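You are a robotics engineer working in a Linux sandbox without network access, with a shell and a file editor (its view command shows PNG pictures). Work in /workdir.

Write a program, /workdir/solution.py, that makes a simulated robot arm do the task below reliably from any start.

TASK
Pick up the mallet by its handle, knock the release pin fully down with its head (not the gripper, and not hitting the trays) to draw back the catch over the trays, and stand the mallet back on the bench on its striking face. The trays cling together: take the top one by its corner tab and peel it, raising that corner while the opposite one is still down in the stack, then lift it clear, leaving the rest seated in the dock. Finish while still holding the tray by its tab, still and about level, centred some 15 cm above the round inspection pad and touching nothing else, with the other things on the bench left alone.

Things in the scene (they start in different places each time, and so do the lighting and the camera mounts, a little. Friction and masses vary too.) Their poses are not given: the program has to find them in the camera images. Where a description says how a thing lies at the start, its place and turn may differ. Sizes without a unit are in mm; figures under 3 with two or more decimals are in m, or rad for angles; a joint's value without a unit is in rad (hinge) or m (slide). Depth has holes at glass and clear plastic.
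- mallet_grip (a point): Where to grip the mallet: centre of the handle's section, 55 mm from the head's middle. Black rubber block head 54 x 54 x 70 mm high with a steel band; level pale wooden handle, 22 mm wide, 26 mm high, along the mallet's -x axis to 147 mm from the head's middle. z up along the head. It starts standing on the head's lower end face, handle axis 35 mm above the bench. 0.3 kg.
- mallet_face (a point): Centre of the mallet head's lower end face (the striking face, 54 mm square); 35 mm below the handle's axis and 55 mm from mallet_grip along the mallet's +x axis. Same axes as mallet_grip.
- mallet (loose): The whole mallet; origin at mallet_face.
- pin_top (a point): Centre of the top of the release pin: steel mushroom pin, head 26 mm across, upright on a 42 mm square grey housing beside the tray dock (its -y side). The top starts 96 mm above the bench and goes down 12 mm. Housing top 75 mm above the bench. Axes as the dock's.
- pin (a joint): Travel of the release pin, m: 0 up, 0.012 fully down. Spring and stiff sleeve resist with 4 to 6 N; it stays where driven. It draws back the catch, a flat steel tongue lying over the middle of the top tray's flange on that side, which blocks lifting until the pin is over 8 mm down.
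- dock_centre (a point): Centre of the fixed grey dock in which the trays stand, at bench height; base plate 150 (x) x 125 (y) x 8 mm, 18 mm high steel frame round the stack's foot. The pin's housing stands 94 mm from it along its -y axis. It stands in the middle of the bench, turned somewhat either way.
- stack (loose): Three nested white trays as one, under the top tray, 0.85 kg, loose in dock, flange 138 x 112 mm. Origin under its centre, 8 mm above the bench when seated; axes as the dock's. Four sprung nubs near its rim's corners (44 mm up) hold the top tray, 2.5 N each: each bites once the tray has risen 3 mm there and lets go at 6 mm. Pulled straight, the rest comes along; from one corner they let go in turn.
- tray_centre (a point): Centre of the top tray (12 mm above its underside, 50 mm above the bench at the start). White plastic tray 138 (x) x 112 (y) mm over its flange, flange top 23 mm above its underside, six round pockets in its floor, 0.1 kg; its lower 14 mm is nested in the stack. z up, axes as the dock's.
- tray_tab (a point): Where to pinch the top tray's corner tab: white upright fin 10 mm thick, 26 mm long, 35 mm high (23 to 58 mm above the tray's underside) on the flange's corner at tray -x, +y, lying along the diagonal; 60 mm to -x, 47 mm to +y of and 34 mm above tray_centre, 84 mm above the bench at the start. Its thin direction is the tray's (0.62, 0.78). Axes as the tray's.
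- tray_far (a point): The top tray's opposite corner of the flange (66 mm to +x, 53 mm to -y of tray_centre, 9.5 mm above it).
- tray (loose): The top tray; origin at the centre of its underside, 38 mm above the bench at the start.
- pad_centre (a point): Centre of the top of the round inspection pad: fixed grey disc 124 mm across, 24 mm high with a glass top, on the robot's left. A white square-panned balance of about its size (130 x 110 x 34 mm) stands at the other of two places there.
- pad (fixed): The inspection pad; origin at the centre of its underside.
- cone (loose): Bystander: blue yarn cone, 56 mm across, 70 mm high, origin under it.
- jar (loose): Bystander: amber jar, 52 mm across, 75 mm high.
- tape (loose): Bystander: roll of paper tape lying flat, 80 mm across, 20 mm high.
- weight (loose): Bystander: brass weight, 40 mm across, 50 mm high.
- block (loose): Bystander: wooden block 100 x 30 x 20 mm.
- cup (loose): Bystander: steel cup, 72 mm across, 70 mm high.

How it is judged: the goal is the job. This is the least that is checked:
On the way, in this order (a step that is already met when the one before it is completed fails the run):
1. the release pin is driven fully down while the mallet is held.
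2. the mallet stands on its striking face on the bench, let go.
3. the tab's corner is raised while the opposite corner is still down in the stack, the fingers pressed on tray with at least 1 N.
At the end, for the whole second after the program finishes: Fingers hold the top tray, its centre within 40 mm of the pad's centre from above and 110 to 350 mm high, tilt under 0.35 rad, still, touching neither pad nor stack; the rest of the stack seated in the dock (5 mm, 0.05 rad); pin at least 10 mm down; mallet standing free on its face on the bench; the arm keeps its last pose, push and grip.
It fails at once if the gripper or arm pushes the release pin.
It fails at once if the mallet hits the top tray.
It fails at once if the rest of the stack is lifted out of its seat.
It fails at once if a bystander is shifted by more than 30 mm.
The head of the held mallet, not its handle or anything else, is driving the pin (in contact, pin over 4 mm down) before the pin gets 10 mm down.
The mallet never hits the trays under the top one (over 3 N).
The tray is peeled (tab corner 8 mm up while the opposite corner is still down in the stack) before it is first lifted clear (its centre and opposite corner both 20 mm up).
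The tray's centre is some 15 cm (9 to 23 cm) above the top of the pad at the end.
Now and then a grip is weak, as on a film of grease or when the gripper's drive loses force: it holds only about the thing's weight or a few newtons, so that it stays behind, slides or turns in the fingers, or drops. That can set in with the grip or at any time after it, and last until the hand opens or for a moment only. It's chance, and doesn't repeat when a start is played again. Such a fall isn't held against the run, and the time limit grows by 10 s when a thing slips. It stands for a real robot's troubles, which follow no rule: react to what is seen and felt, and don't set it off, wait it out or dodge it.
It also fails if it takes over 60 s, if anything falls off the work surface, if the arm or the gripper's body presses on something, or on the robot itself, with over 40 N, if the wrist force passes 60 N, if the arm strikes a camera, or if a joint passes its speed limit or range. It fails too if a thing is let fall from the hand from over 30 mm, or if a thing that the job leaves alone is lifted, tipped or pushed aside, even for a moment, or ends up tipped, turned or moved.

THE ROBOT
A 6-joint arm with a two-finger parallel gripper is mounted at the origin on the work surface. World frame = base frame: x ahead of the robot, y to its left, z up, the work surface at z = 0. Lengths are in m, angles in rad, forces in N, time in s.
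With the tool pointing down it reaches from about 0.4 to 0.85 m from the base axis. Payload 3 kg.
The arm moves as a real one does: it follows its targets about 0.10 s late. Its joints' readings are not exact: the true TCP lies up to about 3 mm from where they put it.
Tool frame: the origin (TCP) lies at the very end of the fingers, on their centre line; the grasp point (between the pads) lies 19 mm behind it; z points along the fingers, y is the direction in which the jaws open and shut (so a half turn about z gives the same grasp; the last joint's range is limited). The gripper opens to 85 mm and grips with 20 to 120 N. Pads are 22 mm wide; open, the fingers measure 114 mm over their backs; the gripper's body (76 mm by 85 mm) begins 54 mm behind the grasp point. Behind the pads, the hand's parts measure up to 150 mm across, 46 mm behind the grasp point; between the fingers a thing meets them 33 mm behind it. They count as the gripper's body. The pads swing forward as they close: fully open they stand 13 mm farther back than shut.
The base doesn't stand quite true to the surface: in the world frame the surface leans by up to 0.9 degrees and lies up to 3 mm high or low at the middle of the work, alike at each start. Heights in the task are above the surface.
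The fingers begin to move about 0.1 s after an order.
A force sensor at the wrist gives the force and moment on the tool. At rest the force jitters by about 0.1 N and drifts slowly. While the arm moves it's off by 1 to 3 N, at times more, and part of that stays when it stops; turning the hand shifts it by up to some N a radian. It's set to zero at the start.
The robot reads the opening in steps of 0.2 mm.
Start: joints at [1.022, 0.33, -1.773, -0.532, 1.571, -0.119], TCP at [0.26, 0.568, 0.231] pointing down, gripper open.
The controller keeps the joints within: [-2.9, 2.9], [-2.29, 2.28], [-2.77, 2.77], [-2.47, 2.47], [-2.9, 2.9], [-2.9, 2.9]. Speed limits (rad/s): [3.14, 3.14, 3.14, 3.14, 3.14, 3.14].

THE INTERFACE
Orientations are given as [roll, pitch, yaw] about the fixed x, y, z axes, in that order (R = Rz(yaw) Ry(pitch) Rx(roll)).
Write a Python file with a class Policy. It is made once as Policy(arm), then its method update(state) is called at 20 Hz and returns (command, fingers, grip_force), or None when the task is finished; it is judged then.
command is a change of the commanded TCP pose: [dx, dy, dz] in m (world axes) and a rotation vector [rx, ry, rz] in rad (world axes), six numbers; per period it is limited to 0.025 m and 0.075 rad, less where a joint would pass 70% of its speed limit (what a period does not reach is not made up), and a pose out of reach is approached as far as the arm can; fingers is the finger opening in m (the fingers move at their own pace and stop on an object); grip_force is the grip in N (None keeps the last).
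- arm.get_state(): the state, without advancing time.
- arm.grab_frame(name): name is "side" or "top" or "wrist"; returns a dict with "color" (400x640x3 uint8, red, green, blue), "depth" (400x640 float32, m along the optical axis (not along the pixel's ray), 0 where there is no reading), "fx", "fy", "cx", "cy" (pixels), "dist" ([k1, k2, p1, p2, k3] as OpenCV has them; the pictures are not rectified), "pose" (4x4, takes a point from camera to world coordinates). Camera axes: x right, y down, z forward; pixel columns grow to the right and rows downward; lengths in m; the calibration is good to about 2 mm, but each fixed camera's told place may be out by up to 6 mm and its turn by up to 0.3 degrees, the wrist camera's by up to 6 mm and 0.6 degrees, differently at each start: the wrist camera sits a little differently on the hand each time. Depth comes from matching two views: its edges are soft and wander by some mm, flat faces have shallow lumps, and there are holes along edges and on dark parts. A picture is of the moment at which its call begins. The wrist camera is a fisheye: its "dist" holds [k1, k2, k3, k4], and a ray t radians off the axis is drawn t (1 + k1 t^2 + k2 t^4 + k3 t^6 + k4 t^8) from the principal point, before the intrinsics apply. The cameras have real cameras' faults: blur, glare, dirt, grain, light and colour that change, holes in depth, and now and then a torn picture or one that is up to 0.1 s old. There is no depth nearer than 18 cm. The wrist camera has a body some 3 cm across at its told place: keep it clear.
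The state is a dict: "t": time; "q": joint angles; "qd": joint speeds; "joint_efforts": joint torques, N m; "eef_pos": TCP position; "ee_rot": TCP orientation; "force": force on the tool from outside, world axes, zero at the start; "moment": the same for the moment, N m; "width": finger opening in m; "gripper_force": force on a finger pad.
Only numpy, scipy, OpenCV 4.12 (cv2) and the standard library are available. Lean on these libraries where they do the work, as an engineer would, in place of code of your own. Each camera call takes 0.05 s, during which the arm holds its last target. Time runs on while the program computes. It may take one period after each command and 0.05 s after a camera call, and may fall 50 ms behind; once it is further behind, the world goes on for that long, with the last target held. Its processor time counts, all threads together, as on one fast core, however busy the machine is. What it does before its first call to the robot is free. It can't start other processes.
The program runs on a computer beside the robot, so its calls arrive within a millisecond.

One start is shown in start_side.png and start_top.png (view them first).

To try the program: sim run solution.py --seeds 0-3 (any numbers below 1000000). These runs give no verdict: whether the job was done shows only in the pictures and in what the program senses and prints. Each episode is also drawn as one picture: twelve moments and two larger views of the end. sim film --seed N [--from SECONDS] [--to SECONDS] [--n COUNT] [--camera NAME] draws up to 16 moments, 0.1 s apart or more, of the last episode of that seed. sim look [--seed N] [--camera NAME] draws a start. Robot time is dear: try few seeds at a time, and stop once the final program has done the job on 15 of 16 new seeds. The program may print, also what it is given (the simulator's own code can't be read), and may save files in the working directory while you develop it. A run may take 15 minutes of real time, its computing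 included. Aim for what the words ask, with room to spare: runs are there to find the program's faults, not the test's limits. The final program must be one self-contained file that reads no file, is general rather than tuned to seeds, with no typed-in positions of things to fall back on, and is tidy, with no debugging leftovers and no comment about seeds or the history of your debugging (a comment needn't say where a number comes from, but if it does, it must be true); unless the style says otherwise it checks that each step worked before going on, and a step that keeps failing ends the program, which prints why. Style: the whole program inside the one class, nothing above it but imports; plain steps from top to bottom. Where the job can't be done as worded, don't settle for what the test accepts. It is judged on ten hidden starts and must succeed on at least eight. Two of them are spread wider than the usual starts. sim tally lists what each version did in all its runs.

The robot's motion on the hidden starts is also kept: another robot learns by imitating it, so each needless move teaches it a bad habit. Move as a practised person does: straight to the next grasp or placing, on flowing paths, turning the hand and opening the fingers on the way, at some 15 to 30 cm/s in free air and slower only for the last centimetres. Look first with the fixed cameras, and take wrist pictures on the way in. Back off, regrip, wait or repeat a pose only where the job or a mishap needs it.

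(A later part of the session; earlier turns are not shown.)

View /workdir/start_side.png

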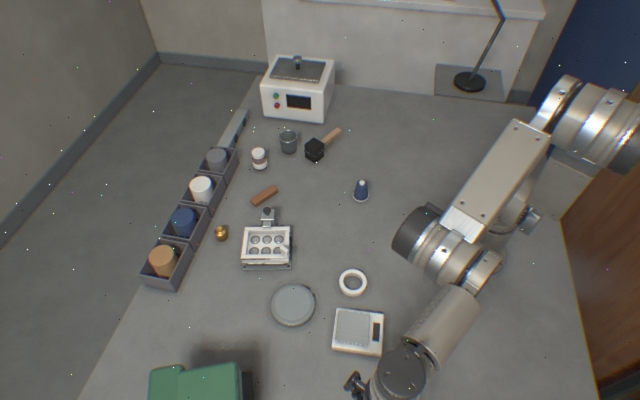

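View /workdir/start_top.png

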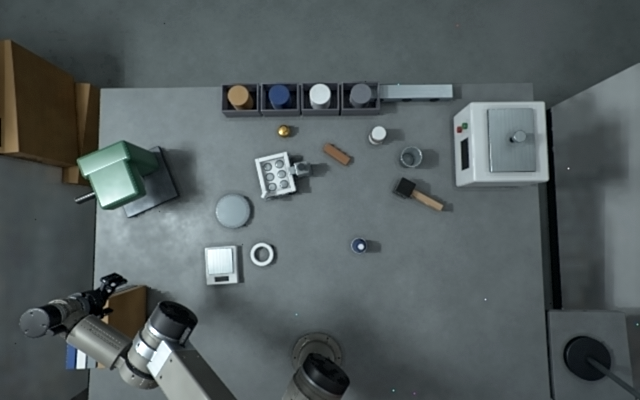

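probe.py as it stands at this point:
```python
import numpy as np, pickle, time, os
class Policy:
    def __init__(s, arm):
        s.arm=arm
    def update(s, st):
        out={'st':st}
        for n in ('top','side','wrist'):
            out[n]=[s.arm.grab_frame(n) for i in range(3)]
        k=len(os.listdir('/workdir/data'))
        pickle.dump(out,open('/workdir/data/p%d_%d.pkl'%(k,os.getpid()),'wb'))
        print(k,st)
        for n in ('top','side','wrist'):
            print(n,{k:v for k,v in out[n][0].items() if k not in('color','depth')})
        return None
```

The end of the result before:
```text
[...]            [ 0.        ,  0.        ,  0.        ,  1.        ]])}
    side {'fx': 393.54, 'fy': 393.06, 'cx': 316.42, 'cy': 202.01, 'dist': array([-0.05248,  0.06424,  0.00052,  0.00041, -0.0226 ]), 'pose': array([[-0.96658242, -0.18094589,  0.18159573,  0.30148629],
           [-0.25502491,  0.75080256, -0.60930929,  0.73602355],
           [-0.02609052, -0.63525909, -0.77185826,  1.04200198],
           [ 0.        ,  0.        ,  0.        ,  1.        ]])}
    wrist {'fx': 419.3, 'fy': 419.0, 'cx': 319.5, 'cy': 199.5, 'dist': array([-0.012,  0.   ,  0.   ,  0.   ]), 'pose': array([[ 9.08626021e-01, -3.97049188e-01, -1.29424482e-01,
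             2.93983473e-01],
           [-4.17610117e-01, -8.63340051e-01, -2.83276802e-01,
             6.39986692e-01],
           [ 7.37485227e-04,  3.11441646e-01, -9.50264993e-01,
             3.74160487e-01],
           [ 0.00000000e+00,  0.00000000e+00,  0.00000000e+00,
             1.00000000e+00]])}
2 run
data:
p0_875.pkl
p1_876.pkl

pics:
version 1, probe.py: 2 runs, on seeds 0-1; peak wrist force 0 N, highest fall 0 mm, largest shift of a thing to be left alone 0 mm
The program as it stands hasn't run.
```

```bash
cd /workdir; for s in 2 3 4 5; do sim look --seed $s --camera top; done; ls -la pics; cat > viz.py <<'E'
import numpy as np, pickle, cv2, glob, sys
def cloud(f,fish=False):
    K=np.array([[f['fx'],0,f['cx']],[0,f['fy'],f['cy']],[0,0,1]])
    u,v=np.meshgrid(np.arange(640.),np.arange(400.))
    p=np.stack([u,v],-1).reshape(-1,1,2)
    n=(cv2.fisheye.undistortPoints(p,K,np.array(f['dist'])) if fish else cv2.undistortPoints(p,K,np.array(f['dist']))).reshape(400,640,2)
    r=np.dstack([n,np.ones((400,640))])
    return (r*f['depth'][...,None])@f['pose'][:3,:3].T+f['pose'][:3,3]
if __name__=='__main__':
  d=pickle.load(open(sorted(glob.glob('data/p0*'))[0],'rb'))
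  rows=[]
  for n,sl in (('top',np.s_[100:300,180:480]),('side',np.s_[120:320,170:470])):
    f=d[n][0];P=cloud(f)
    h=cv2.applyColorMap(np.clip((P[...,2]+.02)/.13*255,0,255).astype(np.uint8),cv2.COLORMAP_TURBO);h[f['depth']==0]=0
    rows.append(np.hstack([cv2.resize(x[sl],None,fx=3,fy=3,interpolation=cv2.INTER_NEAREST) for x in (f['color'][...,::-1],h)]))
  cv2.imwrite('v.png',np.vstack(rows))
  f=d['wrist'][0];P=cloud(f,True)
  h=cv2.applyColorMap(np.clip((P[...,2]+.02)/.13*255,0,255).astype(np.uint8),cv2.COLORMAP_TURBO);h[f['depth']==0]=0
  cv2.imwrite('w.png',np.hstack([f['color'][...,::-1],h]))
E
python3 viz.py
```

View /workdir/v.png

View /workdir/w.png

```text
picture: /workdir/pics/look_1.png
picture: /workdir/pics/look_2.png
picture: /workdir/pics/look_3.png
picture: /workdir/pics/look_4.png
total 1216
drwxr-xr-x 2 agent agent   4096 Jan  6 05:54 .
drwxr-xr-x 4 agent agent   4096 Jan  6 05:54 ..
-rw-r--r-- 1 agent agent 358045 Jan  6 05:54 look_1.png
-rw-r--r-- 1 agent agent 299577 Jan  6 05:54 look_2.png
-rw-r--r-- 1 agent agent 280818 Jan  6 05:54 look_3.png
-rw-r--r-- 1 agent agent 289685 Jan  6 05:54 look_4.png
```

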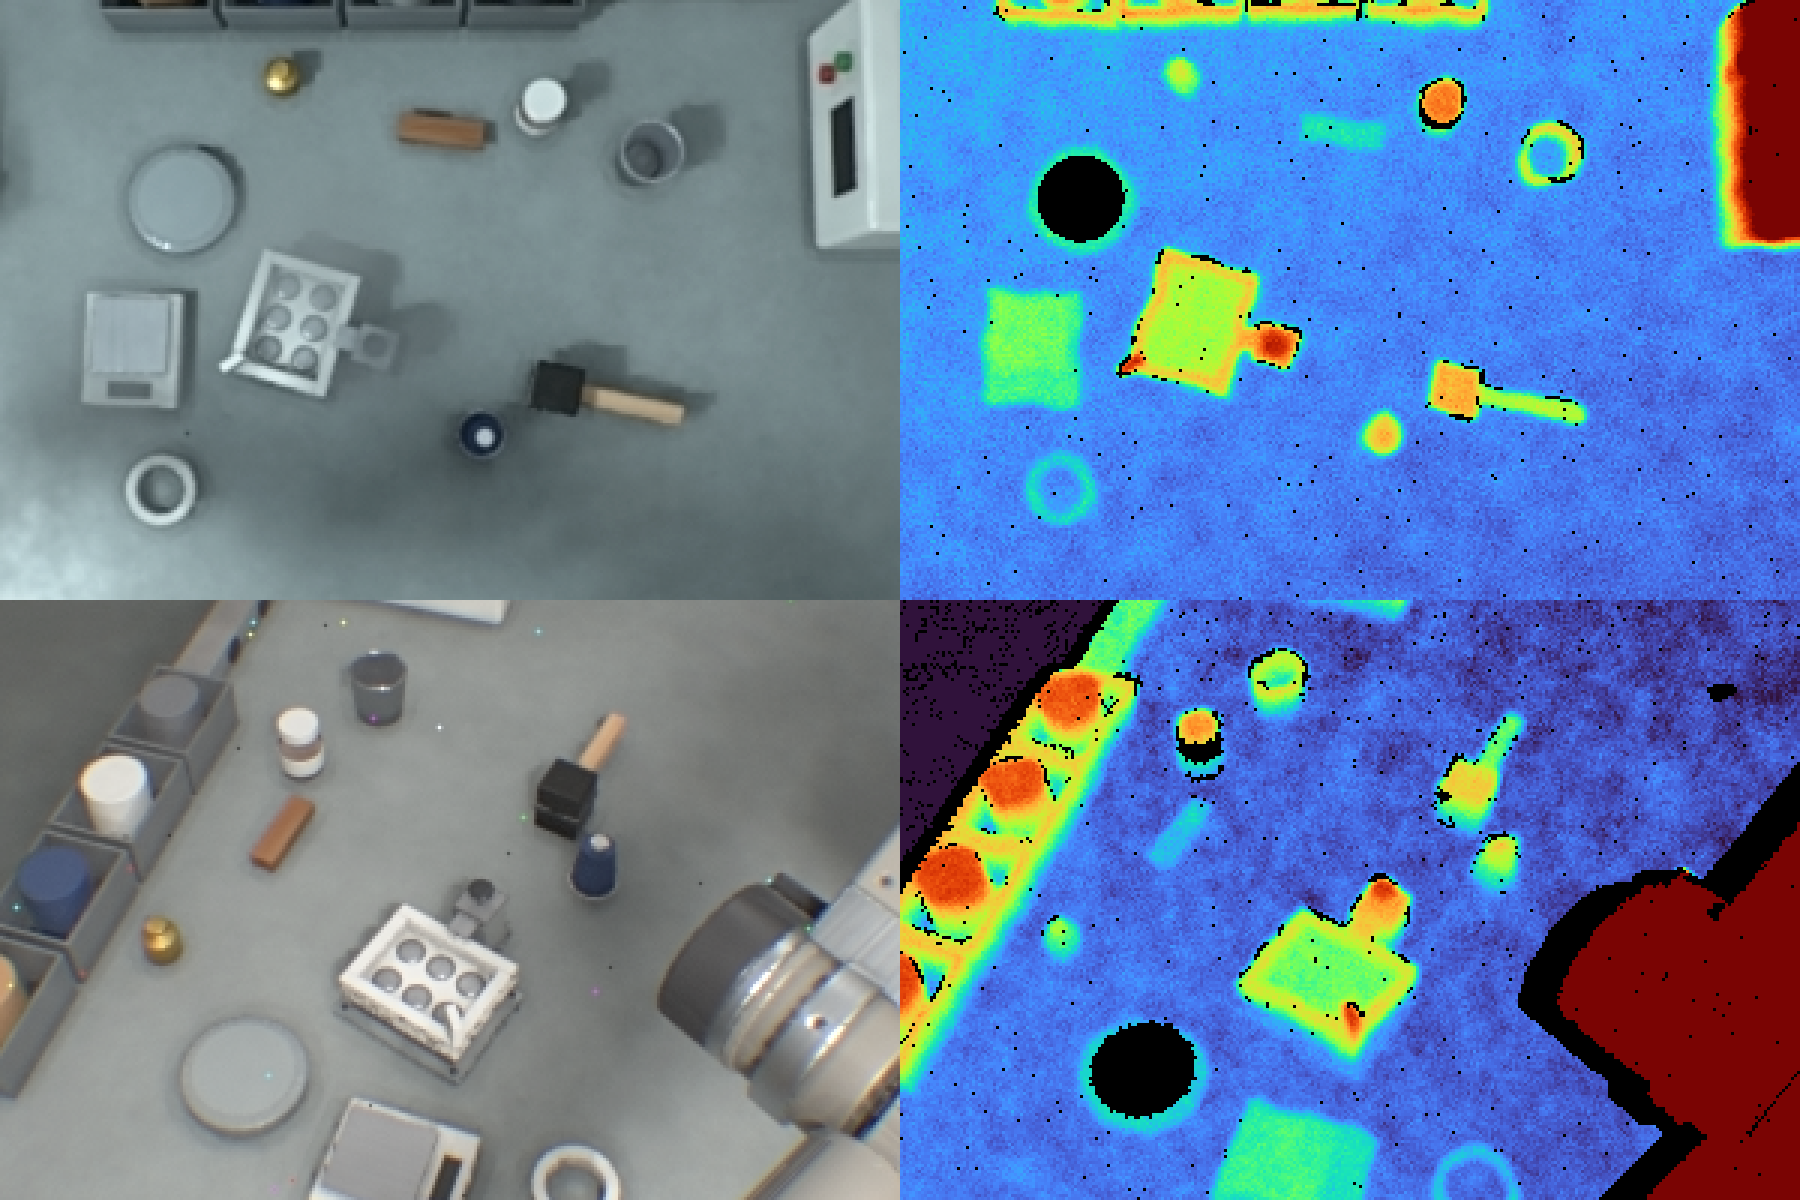

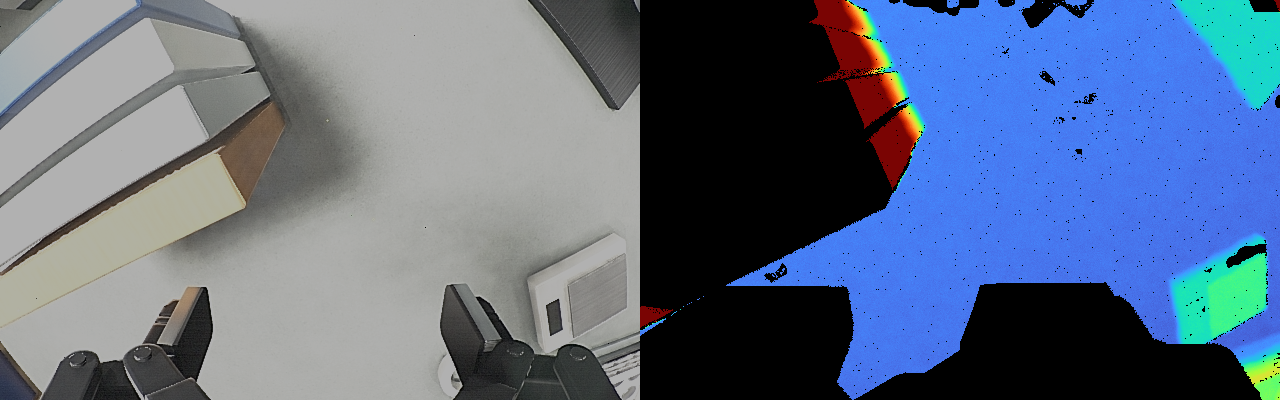

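```bash
cd /workdir; for s in 6 7 8 9 10 11 12 13; do sim look --seed $s --camera top >/dev/null; done; python3 -c "
import cv2,numpy as np
I=[cv2.imread('pics/look_%d.png'%i) for i in range(1,13)]
print(I[0].shape)
cv2.imwrite('v.png',np.vstack([np.hstack(I[i*3:i*3+3]) for i in range(4)]))"
```

View /workdir/v.png

```text
(400, 640, 3)
```

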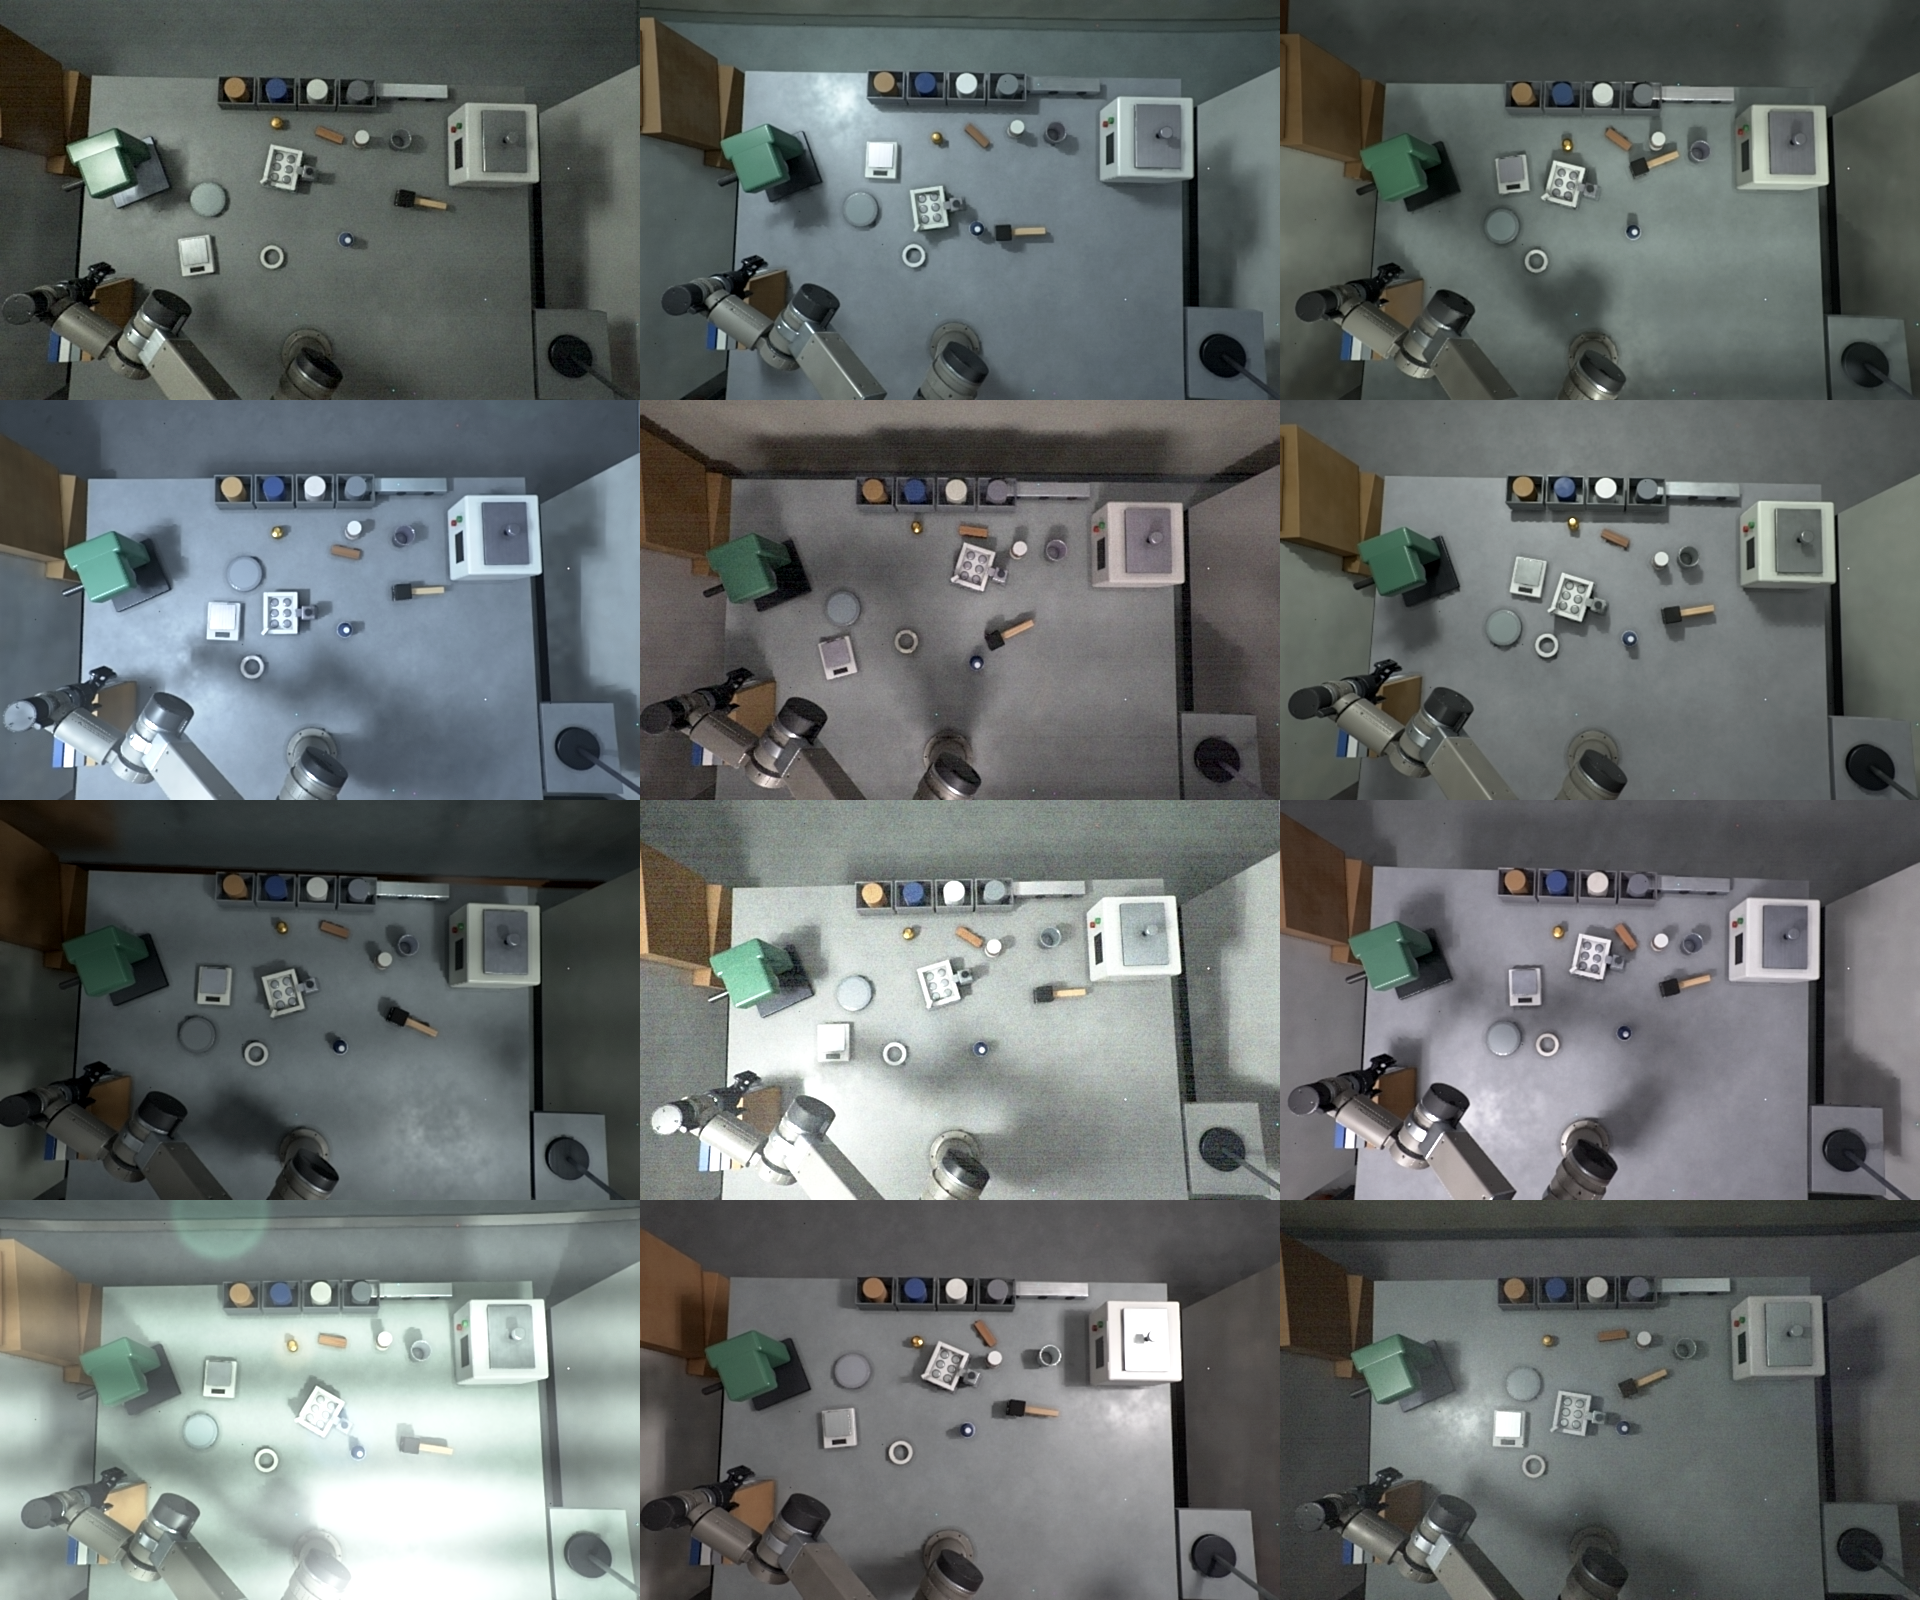

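```bash
cd /workdir; cat > a1.py <<'E'
import numpy as np,pickle,glob,cv2
from viz import cloud
from scipy.spatial.transform import Rotation as R
ims=[]
for fn in sorted(glob.glob('data/p*')):
    d=pickle.load(open(fn,'rb'))
    for n in ('top','side','wrist'):
      for f in d[n][:2]:
        P=cloud(f,n=='wrist')[f['depth']>0]
        m=(abs(P[:,2])<.025)&((P[:,0]>.3)&(P[:,0]<.8)&(abs(P[:,1])<.45) if n!='wrist' else True)
        Q=P[m];A=np.c_[Q[:,0]-.55,Q[:,1],np.ones(len(Q))];k=np.ones(len(Q),bool)
        for t in (.01,.006,.005,.005):
            c=np.linalg.lstsq(A[k],Q[k,2],rcond=None)[0];k=abs(A@c-Q[:,2])<t
        print(n,np.round(c*1000,1),np.std((A@c-Q[:,2])[k])*1000,k.mean())
    st=d['st'];T=np.eye(4);T[:3,:3]=R.from_euler('xyz',st['ee_rot']).as_matrix();T[:3,3]=st['eef_pos']
    print(np.round(np.linalg.inv(T)@d['wrist'][0]['pose'],4))
    f=d['wrist'][0];c=f['color'][240:,:,::-1].copy()
    e=cv2.Canny((f['depth'][240:]>0).astype(np.uint8)*255,50,100);c=cv2.resize(c,None,fx=3,fy=3);c[cv2.resize(e,None,fx=3,fy=3)>200]=(0,0,255)
    ims.append(c)
cv2.imwrite('v.png',np.vstack(ims))
E
python3 a1.py
```

View /workdir/v.png

```text
top [10.3  6.5  2.9] 2.3361720692008476 0.8721122112211221
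top [10.7  6.7  2.9] 2.3536162659936815 0.8752416875336778
side [ 5.7  7.2 -4.3] 2.3561975763675225 0.8141816322617754
side [ 5.4  7.7 -4.4] 2.376043128080422 0.8083197128481235
wrist [-1.8 11.3 -6.6] 0.8637000329712781 0.9086593019754974
wrist [-1.8 11.3 -6.6] 0.8629354827560909 0.9111766835905298
[[-9.000e-04 -9.506e-01 -3.104e-01  7.930e-02]
 [ 1.000e+00 -1.100e-03  6.000e-04  4.000e-04]
 [-9.000e-04 -3.104e-01  9.506e-01 -1.435e-01]
 [ 0.000e+00  0.000e+00  0.000e+00  1.000e+00]]
top [10.6 10.2 -4.3] 2.3720440617991274 0.8496144798745426
top [10.7 10.1 -4.4] 2.36868562362346 0.8512914166449257
side [ 9.6  3.7 -7.8] 2.4018724752820333 0.7902257882696198
side [ 9.   3.5 -7.6] 2.409854871899392 0.7902937673680032
wrist [ 3.4  8.5 -3. ] 0.8594345564224694 0.9162210606049243
wrist [ 3.4  8.5 -3.1] 0.8600709859146203 0.916977905773298
[[-8.000e-04 -9.506e-01 -3.103e-01  7.930e-02]
 [ 1.000e+00 -1.100e-03  6.000e-04  4.000e-04]
 [-9.000e-04 -3.103e-01  9.506e-01 -1.435e-01]
 [ 0.000e+00  0.000e+00  0.000e+00  1.000e+00]]
```

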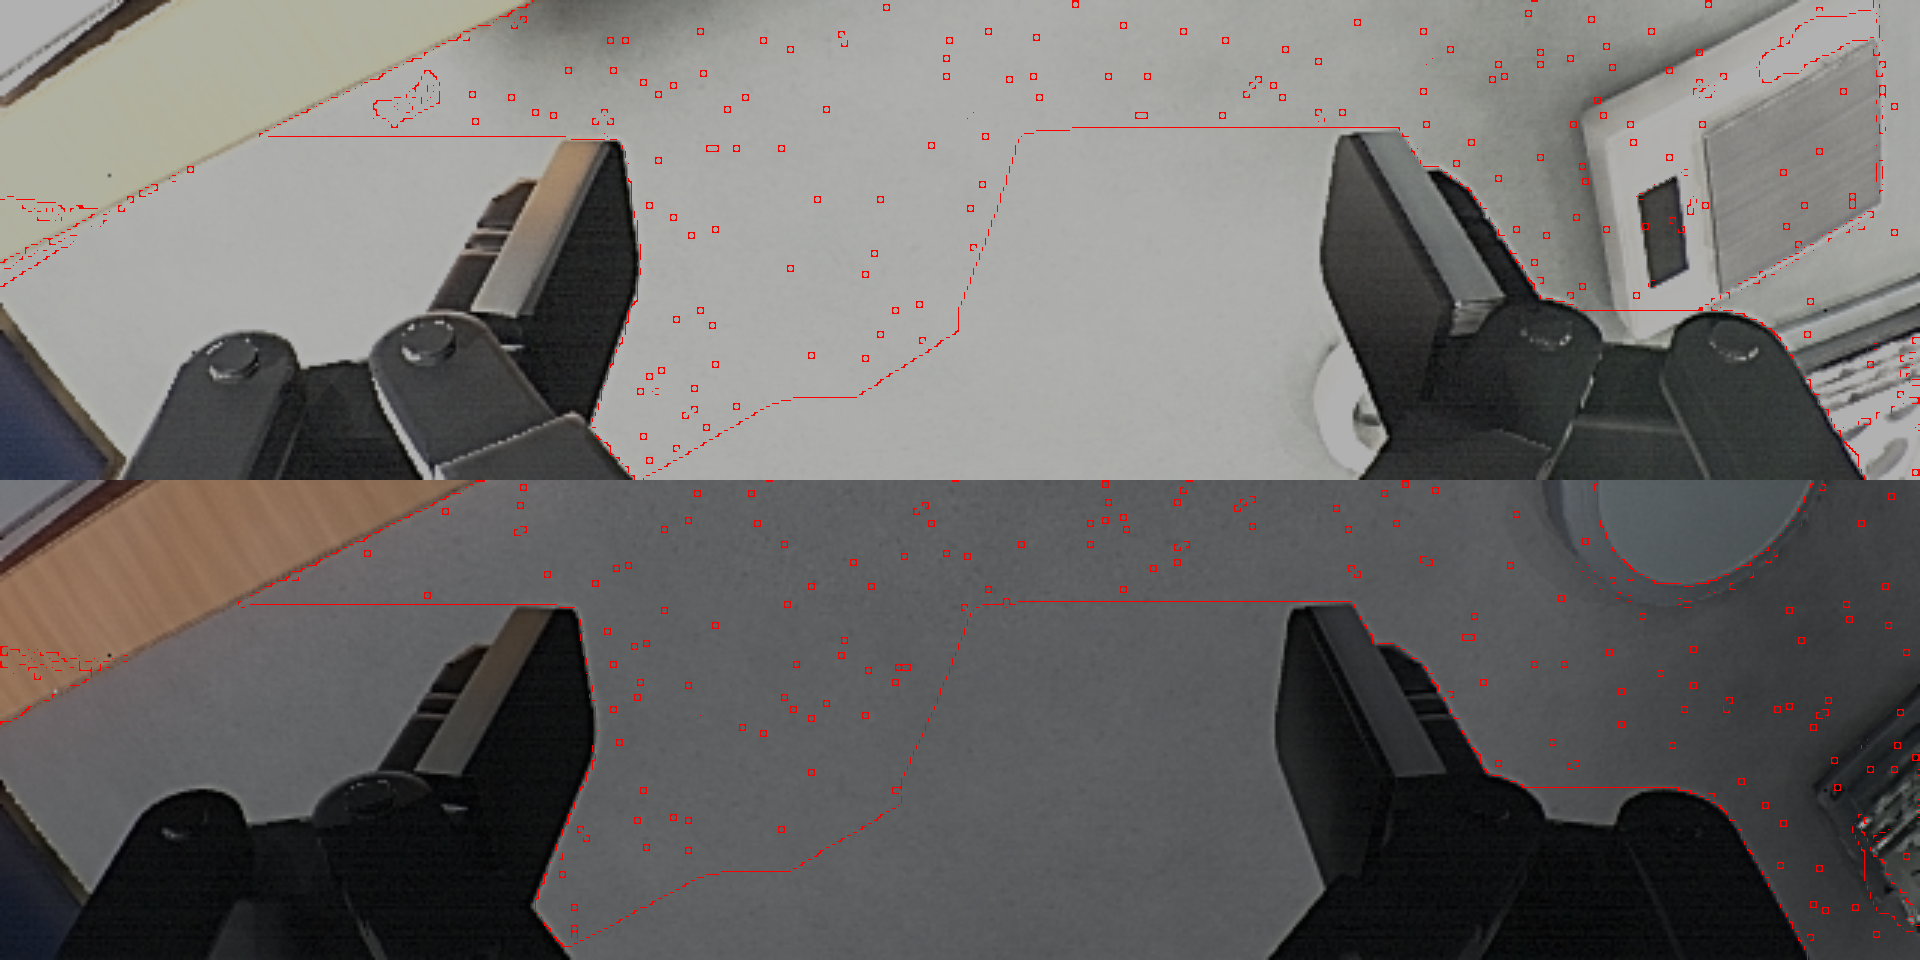

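```bash
cd /workdir; cat > solution.py <<'E'
import cv2
import numpy as np
from scipy.optimize import least_squares
from scipy.spatial.transform import Rotation


class Policy:
    DT = 0.05
    UP = np.array([0.0, 0.0, 1.0])
    CELL = 0.004
    AREA = np.array([[0.20, -0.62], [0.86, 0.50]])

    MALLET = np.array([[0, 0, 35, 27, 27, 35, 0], [-87, 0, 35, 60, 11, 13, 0]], float)
    TRAY = np.array([[0, 0, 4, 62, 49, 4, 0],
                     [64, 0, 11.5, 5, 56, 11.5, 0], [-64, 0, 11.5, 5, 56, 11.5, 0],
                     [0, 51, 11.5, 69, 5, 11.5, 0], [0, -51, 11.5, 69, 5, 11.5, 0],
                     [-60, 47, 40.5, 13, 5, 17.5, -0.672]], float)
    DOCK = np.vstack([TRAY + [0, 0, 38, 0, 0, 0, 0],
                      [[0, 0, 4, 75, 62, 4, 0], [0, 0, 23, 67, 54, 15, 0],
                       [0, -94, 37.5, 21, 21, 37.5, 0], [0, -94, 85.5, 11, 11, 10.5, 0],
                       [0, -62, 63, 10, 12, 2, 0]]])

    def __init__(self, arm):
        self.arm = arm
        self.rays = {}
        self.wrist_shift = np.zeros(3)
        self.steps = self.job()

    def update(self, state):
        self.state = state
        try:
            return next(self.steps, None)
        except RuntimeError as reason:
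            print("Stopped:", reason)
            return None

    def job(self):
        self.pos = np.array(self.state["eef_pos"])
        self.rot = Rotation.from_euler("xyz", self.state["ee_rot"])
        self.vel, self.spin = np.zeros(3), np.zeros(3)
        self.fingers, self.grip = 0.085, 100.0
        self.calibrate_wrist(self.picture("wrist"))
        mallet, dock, pad = self.survey()
        print(mallet, dock, pad, self.arm.get_state()["t"])
        down = Rotation.from_euler("xyz", [np.pi, 0, 0])
        # mallet
        R, p = mallet
        hand = R * Rotation.from_euler("z", np.pi) * down
        tcp = p + R.apply([-0.055, 0, 0.017])
        self.fingers = 0.05
        yield from self.go(np.array([0.5, 0.15, 0.23]), hand, blend=0.2)
        yield from self.go(tcp + 0.15 * self.UP, hand, blend=0.05)
        yield from self.go(tcp + 0.10 * self.UP, hand, 0.15, blend=0.02, through=True)
        for i in range(2):
            m2 = self.fit(self.MALLET, mallet, self.cloud(self.picture("wrist")))
            print("mallet wrist", m2[1] - p, (m2[0] * R.inv()).as_rotvec(), self.misfit)
            yield from self.go(tcp + 0.07 * self.UP, hand, 0.15, blend=0.02, through=True)
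        shift = m2[1] - p
        R, p = m2
        hand = R * Rotation.from_euler("z", np.pi) * down
        tcp = p + R.apply([-0.055, 0, 0.017])
        yield from self.go(tcp, hand, 0.15)
        self.fingers = 0.0
        yield from self.wait(0.7)
        pin = dock[1] + shift + dock[0].apply([0, -0.094, 0.096])
        at = pin + tcp - p
        yield from self.go(tcp + 0.125 * self.UP, hand, blend=0.04)
        yield from self.go(at + 0.03 * self.UP, hand, blend=0.01)
        yield from self.go(at + 0.02 * self.UP, hand, 0.1)
        f0 = self.state["force"][2]
        yield from self.go(at - 0.004 * self.UP, hand, 0.1, blend=0.002)
        yield from self.go(at - 0.02 * self.UP, hand, 0.012, until=lambda: self.state["force"][2] - f0 > 12)
        print("pin", self.pos - at, self.state["eef_pos"] - at)
        yield from self.go(at + 0.03 * self.UP, hand, blend=0.02)
        yield from self.go(tcp + 0.125 * self.UP, hand, blend=0.04)
        yield from self.go(tcp + 0.008 * self.UP, hand, blend=0.003)
        f0 = self.state["force"][2]
        yield from self.go(tcp - 0.001 * self.UP, hand, 0.03)
        self.fingers = 0.045
        yield from self.wait(0.4)
        yield from self.go(tcp + 0.15 * self.UP, hand, blend=0.05)
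        R, p = dock[0], dock[1] + shift
        turn = Rotation.from_euler("z", -0.672)
        hand = R * turn * down
        tcp = p + R.apply([-0.060, 0.047, 0.069])
        self.fingers = 0.034
        yield from self.go(tcp + 0.11 * self.UP, hand, blend=0.03)
        yield from self.go(tcp + 0.08 * self.UP, hand, 0.12, blend=0.02, through=True)
        for i in range(2):
            m2 = self.fit(self.DOCK, (R, p), self.cloud(self.picture("wrist")))
            print("dock wrist", m2[1] - p, (m2[0] * R.inv()).as_rotvec(), self.misfit)
            yield from self.go(tcp + 0.05 * self.UP, hand, 0.12, blend=0.02, through=True)
        R, p = m2
        hand = R * turn * down
        tcp = p + R.apply([-0.060, 0.047, 0.069])
        yield from self.go(tcp, hand, 0.12)
        self.picture("wrist")
        self.grip = 60
        for w in np.arange(0.02, 0.0, -0.001):
            self.fingers = w
            yield from self.wait(0.05)
        self.picture("wrist")
        pivot = p + R.apply([0.066, -0.053, 0.045])
        axis = R.apply([0.62, 0.78, 0])
        for a in np.linspace(0, 0.13, 21)[1:]:
            t = Rotation.from_rotvec(axis * a)
            yield self.command(pivot + t.apply(tcp - pivot), t * hand)
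        yield from self.go(self.pos + 0.03 * self.UP, self.rot, 0.06, blend=0.005, through=True)
        end = pad + 0.15 * self.UP + R.apply([-0.060, 0.047, 0.019])
        yield from self.go(self.pos + 0.06 * self.UP, hand, blend=0.04)
        yield from self.go(end, hand)
        yield from self.wait(0.3)
        for n in ("wrist", "top", "side"):
            self.picture(n)

    def command(self, pos, rot):
        step = np.r_[pos - self.pos, (rot * self.rot.inv()).as_rotvec()]
        self.pos, self.rot = pos, rot
        return step, self.fingers, self.grip

    def wait(self, seconds):
        self.vel, self.spin = np.zeros(3), np.zeros(3)
        for _ in range(round(seconds / self.DT)):
            yield self.command(self.pos, self.rot)

    @staticmethod
    def capped(vector, limit):
        return vector * min(1.0, limit / (np.linalg.norm(vector) + 1e-12))

    def go(self, pos, rot, speed=0.28, blend=0.0, through=False, until=lambda: False):
        while not until():
            way, turn = pos - self.pos, (rot * self.rot.inv()).as_rotvec()
            far, angle = np.linalg.norm(way), np.linalg.norm(turn)
            if far < blend or (far < 1e-4 and angle < 1e-3):
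                return
            brake = np.sqrt(0.5 * (2 * far + 0.5 * self.DT ** 2 / 4)) - 0.5 * self.DT / 2
            time = max(far / (speed if through else min(speed, brake + 1e-3)), angle / 1.2, np.sqrt(angle / 6), self.DT)
            self.vel += self.capped(way / time - self.vel, 1.0 * self.DT)
            self.spin += self.capped(self.capped(1.5 * turn / time, min(1.3, angle / self.DT)) - self.spin, 5.0 * self.DT)
            yield self.command(self.pos + self.vel * self.DT, Rotation.from_rotvec(self.spin * self.DT) * self.rot)

    def picture(self, name):
        frame = self.arm.grab_frame(name)
        frame["name"] = name
        if name not in self.rays:
            stride = 3 if name == "wrist" else 1
            grid = np.mgrid[0:400:stride, 0:640:stride][::-1].transpose(1, 2, 0)
            self.rays[name] = stride, self.unproject(frame, grid).reshape(*grid.shape[:2], 3)
        return frame

    @staticmethod
    def unproject(frame, pixels):
        lens = cv2.fisheye if frame["name"] == "wrist" else cv2
        matrix = np.array([[frame["fx"], 0, frame["cx"]], [0, frame["fy"], frame["cy"]], [0, 0, 1]])
        flat = lens.undistortPoints(np.array(pixels, float).reshape(-1, 1, 2), matrix, np.array(frame["dist"]))
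        return np.c_[flat[:, 0], np.ones(len(flat))]

    def calibrate_wrist(self, frame):
        hole = cv2.morphologyEx((frame["depth"] == 0).astype(np.uint8), cv2.MORPH_OPEN, np.ones((5, 5)))
        corners = []
        for left in (170, 430):
            window = hole[255:325, left:left + 75]
            kernel = -np.ones((16, 16), np.float32) / 3
            kernel[8:, :8] = 1
            row, col = np.unravel_index(cv2.matchTemplate(window.astype(np.float32), kernel, cv2.TM_CCORR).argmax(), (55, 60))
            corners.append([left + col + 7.5, 255 + row + 7.5])
        print(corners)
        to_tool = self.rot.inv() * Rotation.from_matrix(frame["pose"][:3, :3])
        rays = to_tool.apply(self.unproject(frame, corners))
        rays /= rays[:, 2:]
        tips = np.array([[0.011, -0.0427, -0.013], [0.011, 0.0500, -0.013]])
        distance = (tips[1, 1] - tips[0, 1]) / (rays[1, 1] - rays[0, 1])
        place = (tips - distance * rays).mean(0)
        shift = place - self.rot.inv().apply(frame["pose"][:3, 3] - self.pos)
        print("shift", shift)
        self.wrist_shift = to_tool.inv().apply(shift)

    def cloud(self, frame):
        stride, rays = self.rays[frame["name"]]
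        depth = frame["depth"][::stride, ::stride]
        points = rays[depth > 0] * depth[depth > 0, None]
        if frame["name"] == "wrist":
            points += self.wrist_shift
        points = points @ frame["pose"][:3, :3].T + frame["pose"][:3, 3]
        points = points[np.all((points[:, :2] > self.AREA[0]) & (points[:, :2] < self.AREA[1]), 1)]
        low = points[np.abs(points[:, 2]) < 0.025][::7]
        terms = np.c_[low[:, :2], np.ones(len(low))]
        flat = np.abs(low[:, 2] - np.median(low[:, 2])) < 0.01
        for band in (0.006, 0.004, 0.004):
            plane = np.linalg.lstsq(terms[flat], low[flat, 2], rcond=None)[0]
            flat = np.abs(terms @ plane - low[:, 2]) < band
        frame["plane"] = plane
        print(frame["name"], "plane", plane[:2].round(4), round(plane @ [*self.pos[:2], 1], 4), self.pos.round(3))
        points[:, 2] -= points[:, :2] @ plane[:2] + plane[2]
        return points

    def survey(self):
        frames = [self.picture("top"), self.picture("side")]
        points = np.vstack([self.cloud(frame) for frame in frames])
        self.bench = np.mean([frame["plane"] for frame in frames], 0)
        normal = np.r_[-self.bench[:2], 1]
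        self.lean = Rotation.align_vectors([normal], [self.UP])[0]
        level = Rotation.identity()
        mallet = self.fit(self.MALLET, self.search(self.MALLET, level, points), points)
        print(self.misfit)
        dock = self.fit(self.DOCK, self.search(self.DOCK, level, points), points)
        print(self.misfit)
        return mallet, dock, self.find_pad(frames, points)

    def height_map(self, points):
        shape = np.ceil((self.AREA[1] - self.AREA[0]) / self.CELL).astype(int)
        heights = np.full(shape, -1, np.float32)
        points = points[points[:, 2] < 0.12]
        cells = ((points[:, :2] - self.AREA[0]) / self.CELL).astype(int)
        np.maximum.at(heights, tuple(cells.T), points[:, 2].astype(np.float32))
        return heights

    def find_pad(self, frames, points):
        heights = self.height_map(points)
        glass = np.zeros_like(heights)
        for frame in frames:
            rays = self.rays[frame["name"]][1][frame["depth"] == 0] @ frame["pose"][:3, :3].T
            eye = frame["pose"][:3, 3]
            spots = eye[:2] + rays[:, :2] * (0.024 - eye[2]) / rays[:, 2:]
            glass += np.histogram2d(*spots.T, heights.shape, self.AREA.T)[0] > 0
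        radius = np.hypot(*np.mgrid[-20:21, -20:21]) * self.CELL
        disc, rim = radius < 0.05, np.abs(radius - 0.058) < 0.004
        score = cv2.filter2D(glass / 2, -1, disc / disc.sum())
        score += cv2.filter2D((np.abs(heights - 0.021) < 0.01).astype(np.float32), -1, rim / rim.sum())
        print("pad", score.max())
        spot = self.AREA[0] + (np.array(np.unravel_index(score.argmax(), score.shape)) + 0.5) * self.CELL
        return np.r_[spot, self.bench @ [*spot, 1] + 0.024]

    @staticmethod
    def distance(boxes, points):
        x, y, z = (points.T[:, None, :] - boxes.T[:3, :, None] / 1000)
        cos, sin = np.cos(boxes[:, 6:]), np.sin(boxes[:, 6:])
        out = np.abs([cos * x + sin * y, cos * y - sin * x, z]) - boxes.T[3:6, :, None] / 1000
        return (np.linalg.norm(np.maximum(out, 0), axis=0) + np.minimum(out.max(0), 0)).min(0)

    def search(self, boxes, rest, points):
        heights = self.height_map(points)
        seen = (heights > -1).astype(np.float32)
        grid = np.mgrid[-42:43, -42:43, 0:30].transpose(1, 2, 3, 0) * self.CELL
        inside = self.distance(boxes, rest.inv().apply(grid.reshape(-1, 3))).reshape(grid.shape[:3]) < 0.001
        shape = (inside * grid[..., 2]).max(2).astype(np.float32)
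        mask = cv2.dilate((shape > 0).astype(np.float32), np.ones((7, 7)))
        h = heights * seen
        best = (np.inf,)
        for degrees in range(0, 360, 10):
            warp = cv2.getRotationMatrix2D((42, 42), degrees, 1)
            t, w = (cv2.warpAffine(image, warp, (85, 85)) for image in (shape, mask))
            cost = (cv2.filter2D(h * h + (1 - seen) * 0.025 ** 2, -1, w) - 2 * cv2.filter2D(h, -1, w * t) + cv2.filter2D(seen, -1, w * t * t)) / w.sum()
            if cost.min() < best[0]:
                best = cost.min(), degrees, np.unravel_index(cost.argmin(), cost.shape)
        print("search", np.sqrt(best[0]), best[1:])
        spot = self.AREA[0] + (np.array(best[2]) + 0.5) * self.CELL
        return self.lean * Rotation.from_euler("z", best[1], degrees=True) * rest, np.r_[spot, self.bench @ [*spot, 1]]

    def fit(self, boxes, pose, points):
        rot, pos = self.lean.inv() * pose[0], pose[1] - self.UP * (self.bench @ [*pose[1][:2], 1])
        points = points[(points[:, 2] > 0.022) & (np.linalg.norm(points - pos, axis=1) < 0.18)]
        points = points[::len(points) // 2500 + 1]
        points = points[self.distance(boxes, rot.inv().apply(points - pos)) < 0.014]
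        points = points[::len(points) // 800 + 1]

        def moved(x):
            return Rotation.from_rotvec([0, 0, x[2] * 10]) * rot, pos + [x[0], x[1], 0]

        def gaps(x):
            r, p = moved(x)
            return self.distance(boxes, r.inv().apply(points - p))

        result = least_squares(gaps, np.zeros(3), loss="cauchy", f_scale=0.003, x_scale=0.01, max_nfev=12, ftol=1e-4)
        self.misfit = len(points), np.median(np.abs(result.fun)), result.nfev
        rot, pos = moved(result.x)
        return self.lean * rot, pos + self.UP * (self.bench @ [*pos[:2], 1])
E
cat > off.py <<'E'
import pickle,glob,time,numpy as np
np.set_printoptions(precision=4,suppress=True)
from solution import *
class Arm:
    def __init__(s,d):s.d=d
    def grab_frame(s,n):return dict(s.d[n][0])
    def get_state(s):return s.d['st']
for fn in sorted(glob.glob('data/p*')):
    d=pickle.load(open(fn,'rb'));t=time.process_time();p=Policy(Arm(d));p.update(d['st']);print(time.process_time()-t)
E
OMP_NUM_THREADS=1 OPENBLAS_NUM_THREADS=1 python3 off.py
cat > mkdev.sh <<'E'
cp solution.py dev.py; cat >> dev.py <<'F'

import pickle, time, os, copy
np.set_printoptions(precision=4, suppress=True, linewidth=160)
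Base = Policy
class Arm:
    def __init__(s, a, log): s.a, s.log = a, log
    def get_state(s): return s.a.get_state()
    def grab_frame(s, n):
        st = s.a.get_state(); f = s.a.grab_frame(n); s.log['frames'].append((n, st, dict(f))); return f
class Policy(Base):
    def __init__(s, arm):
        s.log = {'frames': [], 'steps': []}
        s.fn = '/workdir/data/r%03d.pkl' % len([f for f in os.listdir('/workdir/data') if f[0] == 'r'])
        open(s.fn, 'wb').close(); print(s.fn)
        Base.__init__(s, Arm(arm, s.log))
        s.tr = open(s.fn.replace('/r', '/t'), 'wb'); s.nf = 0
    def update(s, st):
        out = Base.update(s, st)
        g, names = s.steps, []
        while g is not None and getattr(g, 'gi_frame', None) is not None:
            names.append('%s:%d' % (g.gi_code.co_name, g.gi_frame.f_lineno)); g = g.gi_yieldfrom
        pickle.dump((st, s.pos.copy(), s.rot.as_quat(), s.fingers, '>'.join(names)), s.tr); s.tr.flush()
        if s.log['frames']:
            with open(s.fn, 'ab') as f:
                for x in s.log['frames']: pickle.dump(x, f)
            s.log['frames'].clear()
        return out
F
E
```

```text
[[np.float64(206.5), np.float64(286.5)], [np.float64(466.5), np.float64(282.5)]]
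shift [ 0.0046 -0.0032  0.0048]
top plane [0.011  0.0062] 0.0032 [0.26  0.568 0.231]
side plane [0.0067 0.0069] -0.0024 [0.26  0.568 0.231]
search 0.019581987 (80, (np.int64(57), np.int64(109)))
(482, np.float64(0.002105942368845398), 6)
search 0.018274423 (340, (np.int64(76), np.int64(180)))
(620, np.float64(0.0024696585118643873), 7)
pad 1.9020426
(Rotation.from_matrix(array([[ 0.1649, -0.9863, -0.0089],
                            [ 0.9863,  0.165 , -0.0065],
                            [ 0.0079, -0.0077,  0.9999]])), array([ 0.428 , -0.1858, -0.003 ])) (Rotation.from_matrix(array([[ 0.9458,  0.3247, -0.0089],
                            [-0.3248,  0.9458, -0.0065],
                            [ 0.0063,  0.0091,  0.9999]])), array([ 0.5057,  0.1027, -0.0004])) [0.65   0.238  0.0257] 0.0
13.897382734
[[np.float64(192.5), np.float64(282.5)], [np.float64(451.5), np.float64(280.5)]]
shift [0.004  0.0022 0.0036]
top plane [0.0104 0.0098] -0.0018 [0.26  0.568 0.231]
side plane [0.0096 0.0037] -0.0085 [0.26  0.568 0.231]
search 0.019461077 (110, (np.int64(96), np.int64(76)))
(424, np.float64(0.0032006169980038426), 12)
search 0.017599229 (20, (np.int64(100), np.int64(189)))
(580, np.float64(0.002205699406688358), 6)
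pad 1.9221715
(Rotation.from_matrix(array([[-0.4222, -0.9064, -0.01  ],
                            [ 0.9065, -0.4222, -0.0068],
                            [ 0.0019, -0.0119,  0.9999]])), array([ 0.5852, -0.3208, -0.0079])) (Rotation.from_matrix(array([[ 0.9402, -0.3405, -0.01  ],
                            [ 0.3404,  0.9402, -0.0068],
                            [ 0.0117,  0.003 ,  0.9999]])), array([ 0.6013,  0.1373, -0.0046])) [0.474  0.39   0.0198] 0.0
8.251173846999999
```

```bash
cd /workdir; OMP_NUM_THREADS=1 OPENBLAS_NUM_THREADS=1 python3 -m cProfile -s tottime off.py | grep -A14 tottime
```

```text
   ncalls  tottime  percall  cumtime  percall filename:lineno(function)
      132   21.348    0.162   28.605    0.217 solution.py:234(distance)
      289    5.452    0.019    7.243    0.025 _linalg.py:2623(norm)
      436    4.969    0.011    4.969    0.011 {filter2D}
     1071    1.852    0.002    1.852    0.002 {method 'reduce' of 'numpy.ufunc' objects}
        4    0.408    0.102    0.436    0.109 solution.py:178(cloud)
        4    0.365    0.091    0.365    0.091 {undistortPoints}
    88/85    0.100    0.001    0.108    0.001 {built-in method _imp.create_dynamic}
        4    0.096    0.024   33.680    8.420 solution.py:241(search)
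      488    0.083    0.000    0.083    0.000 {built-in method marshal.loads}
       22    0.058    0.003    0.059    0.003 _index_tricks_impl.py:344(__getitem__)
      967    0.050    0.000    0.050    0.000 {method 'read' of '_io.BufferedReader' objects}
        2    0.039    0.020    0.039    0.020 {built-in method _pickle.load}
       12    0.035    0.003    0.045    0.004 _index_tricks_impl.py:147(__getitem__)
      288    0.031    0.000    0.031    0.000 {warpAffine}
```

```bash
cd /workdir; python3 - <<'E'
s=open('solution.py').read()
a=s.index('    def search(');b=s.index('    def fit(')
s=s[:a]+'''    def search(self, boxes, rest, points):
        heights = self.height_map(points)
        seen = heights > -1
        heights = heights * seen
        scene = fft.rfft2(np.float32([heights ** 2 + ~seen * 0.025 ** 2, -2 * heights, seen]))
        signs = np.array(list(np.ndindex(2, 2, 2))) * 2 - 1
        corners = np.array([box[:3] + Rotation.from_euler("z", box[6]).apply(signs * box[3:6]) for box in boxes]) / 1000
        best = (np.inf,)
        for yaw in np.radians(np.arange(0, 360, 10)):
            rot = Rotation.from_euler("z", yaw) * rest
            shape = np.zeros((71, 71), np.float32)
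            for box in sorted(corners @ rot.as_matrix().T, key=lambda box: box[:, 2].max()):
                outline = cv2.convexHull(np.int32((35 - box[:, 1::-1] / self.CELL) * 16))
                cv2.fillConvexPoly(shape, outline, box[:, 2].max(), shift=4)
            mask = cv2.dilate(np.float32(shape > 0), np.ones((5, 5)))
            kernel = fft.rfft2(np.float32([mask, shape, shape ** 2]), heights.shape)
            cost = np.roll(fft.irfft2((scene * kernel).sum(0)), (-35, -35), (0, 1)) / mask.sum()
            if cost.min() < best[0]:
                best = cost.min(), rot, np.unravel_index(cost.argmin(), cost.shape)
        print("search", np.sqrt(best[0]), best[2:])
        spot = self.AREA[0] + (np.array(best[2]) + 0.5) * self.CELL
        return self.lean * best[1], np.r_[spot, self.bench @ [*spot, 1]]

'''+s[b:]
s=s.replace("from scipy.optimize","from scipy import fft\nfrom scipy.optimize").replace("CELL = 0.004","CELL = 0.005").replace("[[0.20, -0.62], [0.86, 0.50]]","[[0.22, -0.60], [0.86, 0.52]]").replace("np.ceil((self.AREA[1] - self.AREA[0]) / self.CELL)","np.round((self.AREA[1] - self.AREA[0]) / self.CELL)").replace("-20:21, -20:21","-13:14, -13:14")
s=s.replace('stride = 3 if name == "wrist" else 1','stride = 3 if name == "wrist" else 1')
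open('solution.py','w').write(s)
E
OMP_NUM_THREADS=1 OPENBLAS_NUM_THREADS=1 python3 off.py;OMP_NUM_THREADS=1 OPENBLAS_NUM_THREADS=1 python3 -m cProfile -s tottime off.py | grep -A14 tottime
```

```text
[[np.float64(206.5), np.float64(286.5)], [np.float64(466.5), np.float64(282.5)]]
shift [ 0.0046 -0.0032  0.0048]
top plane [0.011  0.0063] 0.0033 [0.26  0.568 0.231]
side plane [0.0066 0.0071] -0.0023 [0.26  0.568 0.231]
search 0.015770538 ((np.int64(41), np.int64(83)),)
(482, np.float64(0.001996768966272035), 5)
search 0.019245574 ((np.int64(56), np.int64(140)),)
(617, np.float64(0.002262315768170018), 8)
pad 1.918826
(Rotation.from_matrix(array([[ 0.1667, -0.986 , -0.0088],
                            [ 0.986 ,  0.1668, -0.0067],
                            [ 0.0081, -0.0076,  0.9999]])), array([ 0.4284, -0.1856, -0.0031])) (Rotation.from_matrix(array([[ 0.9555,  0.295 , -0.0088],
                            [-0.295 ,  0.9555, -0.0067],
                            [ 0.0065,  0.009 ,  0.9999]])), array([ 0.5036,  0.1019, -0.0005])) [0.6525 0.2375 0.0257] 0.0
0.653635491
[[np.float64(192.5), np.float64(282.5)], [np.float64(451.5), np.float64(280.5)]]
shift [0.004  0.0022 0.0036]
top plane [0.0109 0.0098] -0.0019 [0.26  0.568 0.231]
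side plane [0.0089 0.0037] -0.0083 [0.26  0.568 0.231]
search 0.018862762 ((np.int64(73), np.int64(56)),)
(426, np.float64(0.0031925290220458417), 11)
search 0.018704034 ((np.int64(76), np.int64(147)),)
(581, np.float64(0.0022492470843344476), 7)
pad 1.9495769
(Rotation.from_matrix(array([[-0.4022, -0.9155, -0.0099],
                            [ 0.9156, -0.4021, -0.0068],
                            [ 0.0022, -0.0118,  0.9999]])), array([ 0.5867, -0.3221, -0.0079])) (Rotation.from_matrix(array([[ 0.9416, -0.3365, -0.0099],
                            [ 0.3364,  0.9417, -0.0068],
                            [ 0.0116,  0.0031,  0.9999]])), array([ 0.6008,  0.1375, -0.0046])) [0.4725 0.3925 0.0198] 0.0
0.9159988380000001
   ncalls  tottime  percall  cumtime  percall filename:lineno(function)
        4    0.208    0.052    0.208    0.052 {undistortPoints}
        4    0.120    0.030    0.142    0.036 solution.py:179(cloud)
    88/85    0.080    0.001    0.087    0.001 {built-in method _imp.create_dynamic}
      488    0.065    0.000    0.065    0.000 {built-in method marshal.loads}
      148    0.060    0.000    0.061    0.000 {built-in method scipy.fft._pocketfft.pypocketfft.r2c}
        4    0.041    0.010    0.231    0.058 solution.py:242(search)
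     3067    0.040    0.000    0.040    0.000 {method 'reduce' of 'numpy.ufunc' objects}
        8    0.038    0.005    0.039    0.005 numeric.py:1779(indices)
        2    0.035    0.018    0.035    0.018 {built-in method _pickle.load}
        6    0.028    0.005    0.049    0.008 solution.py:211(height_map)
        4    0.026    0.006    0.026    0.006 {filter2D}
    88/70    0.024    0.000    0.076    0.001 {built-in method _imp.exec_dynamic}
      144    0.022    0.000    0.022    0.000 {built-in method scipy.fft._pocketfft.pypocketfft.c2r}
      967    0.019    0.000    0.019    0.000 {method 'read' of '_io.BufferedReader' objects}
```

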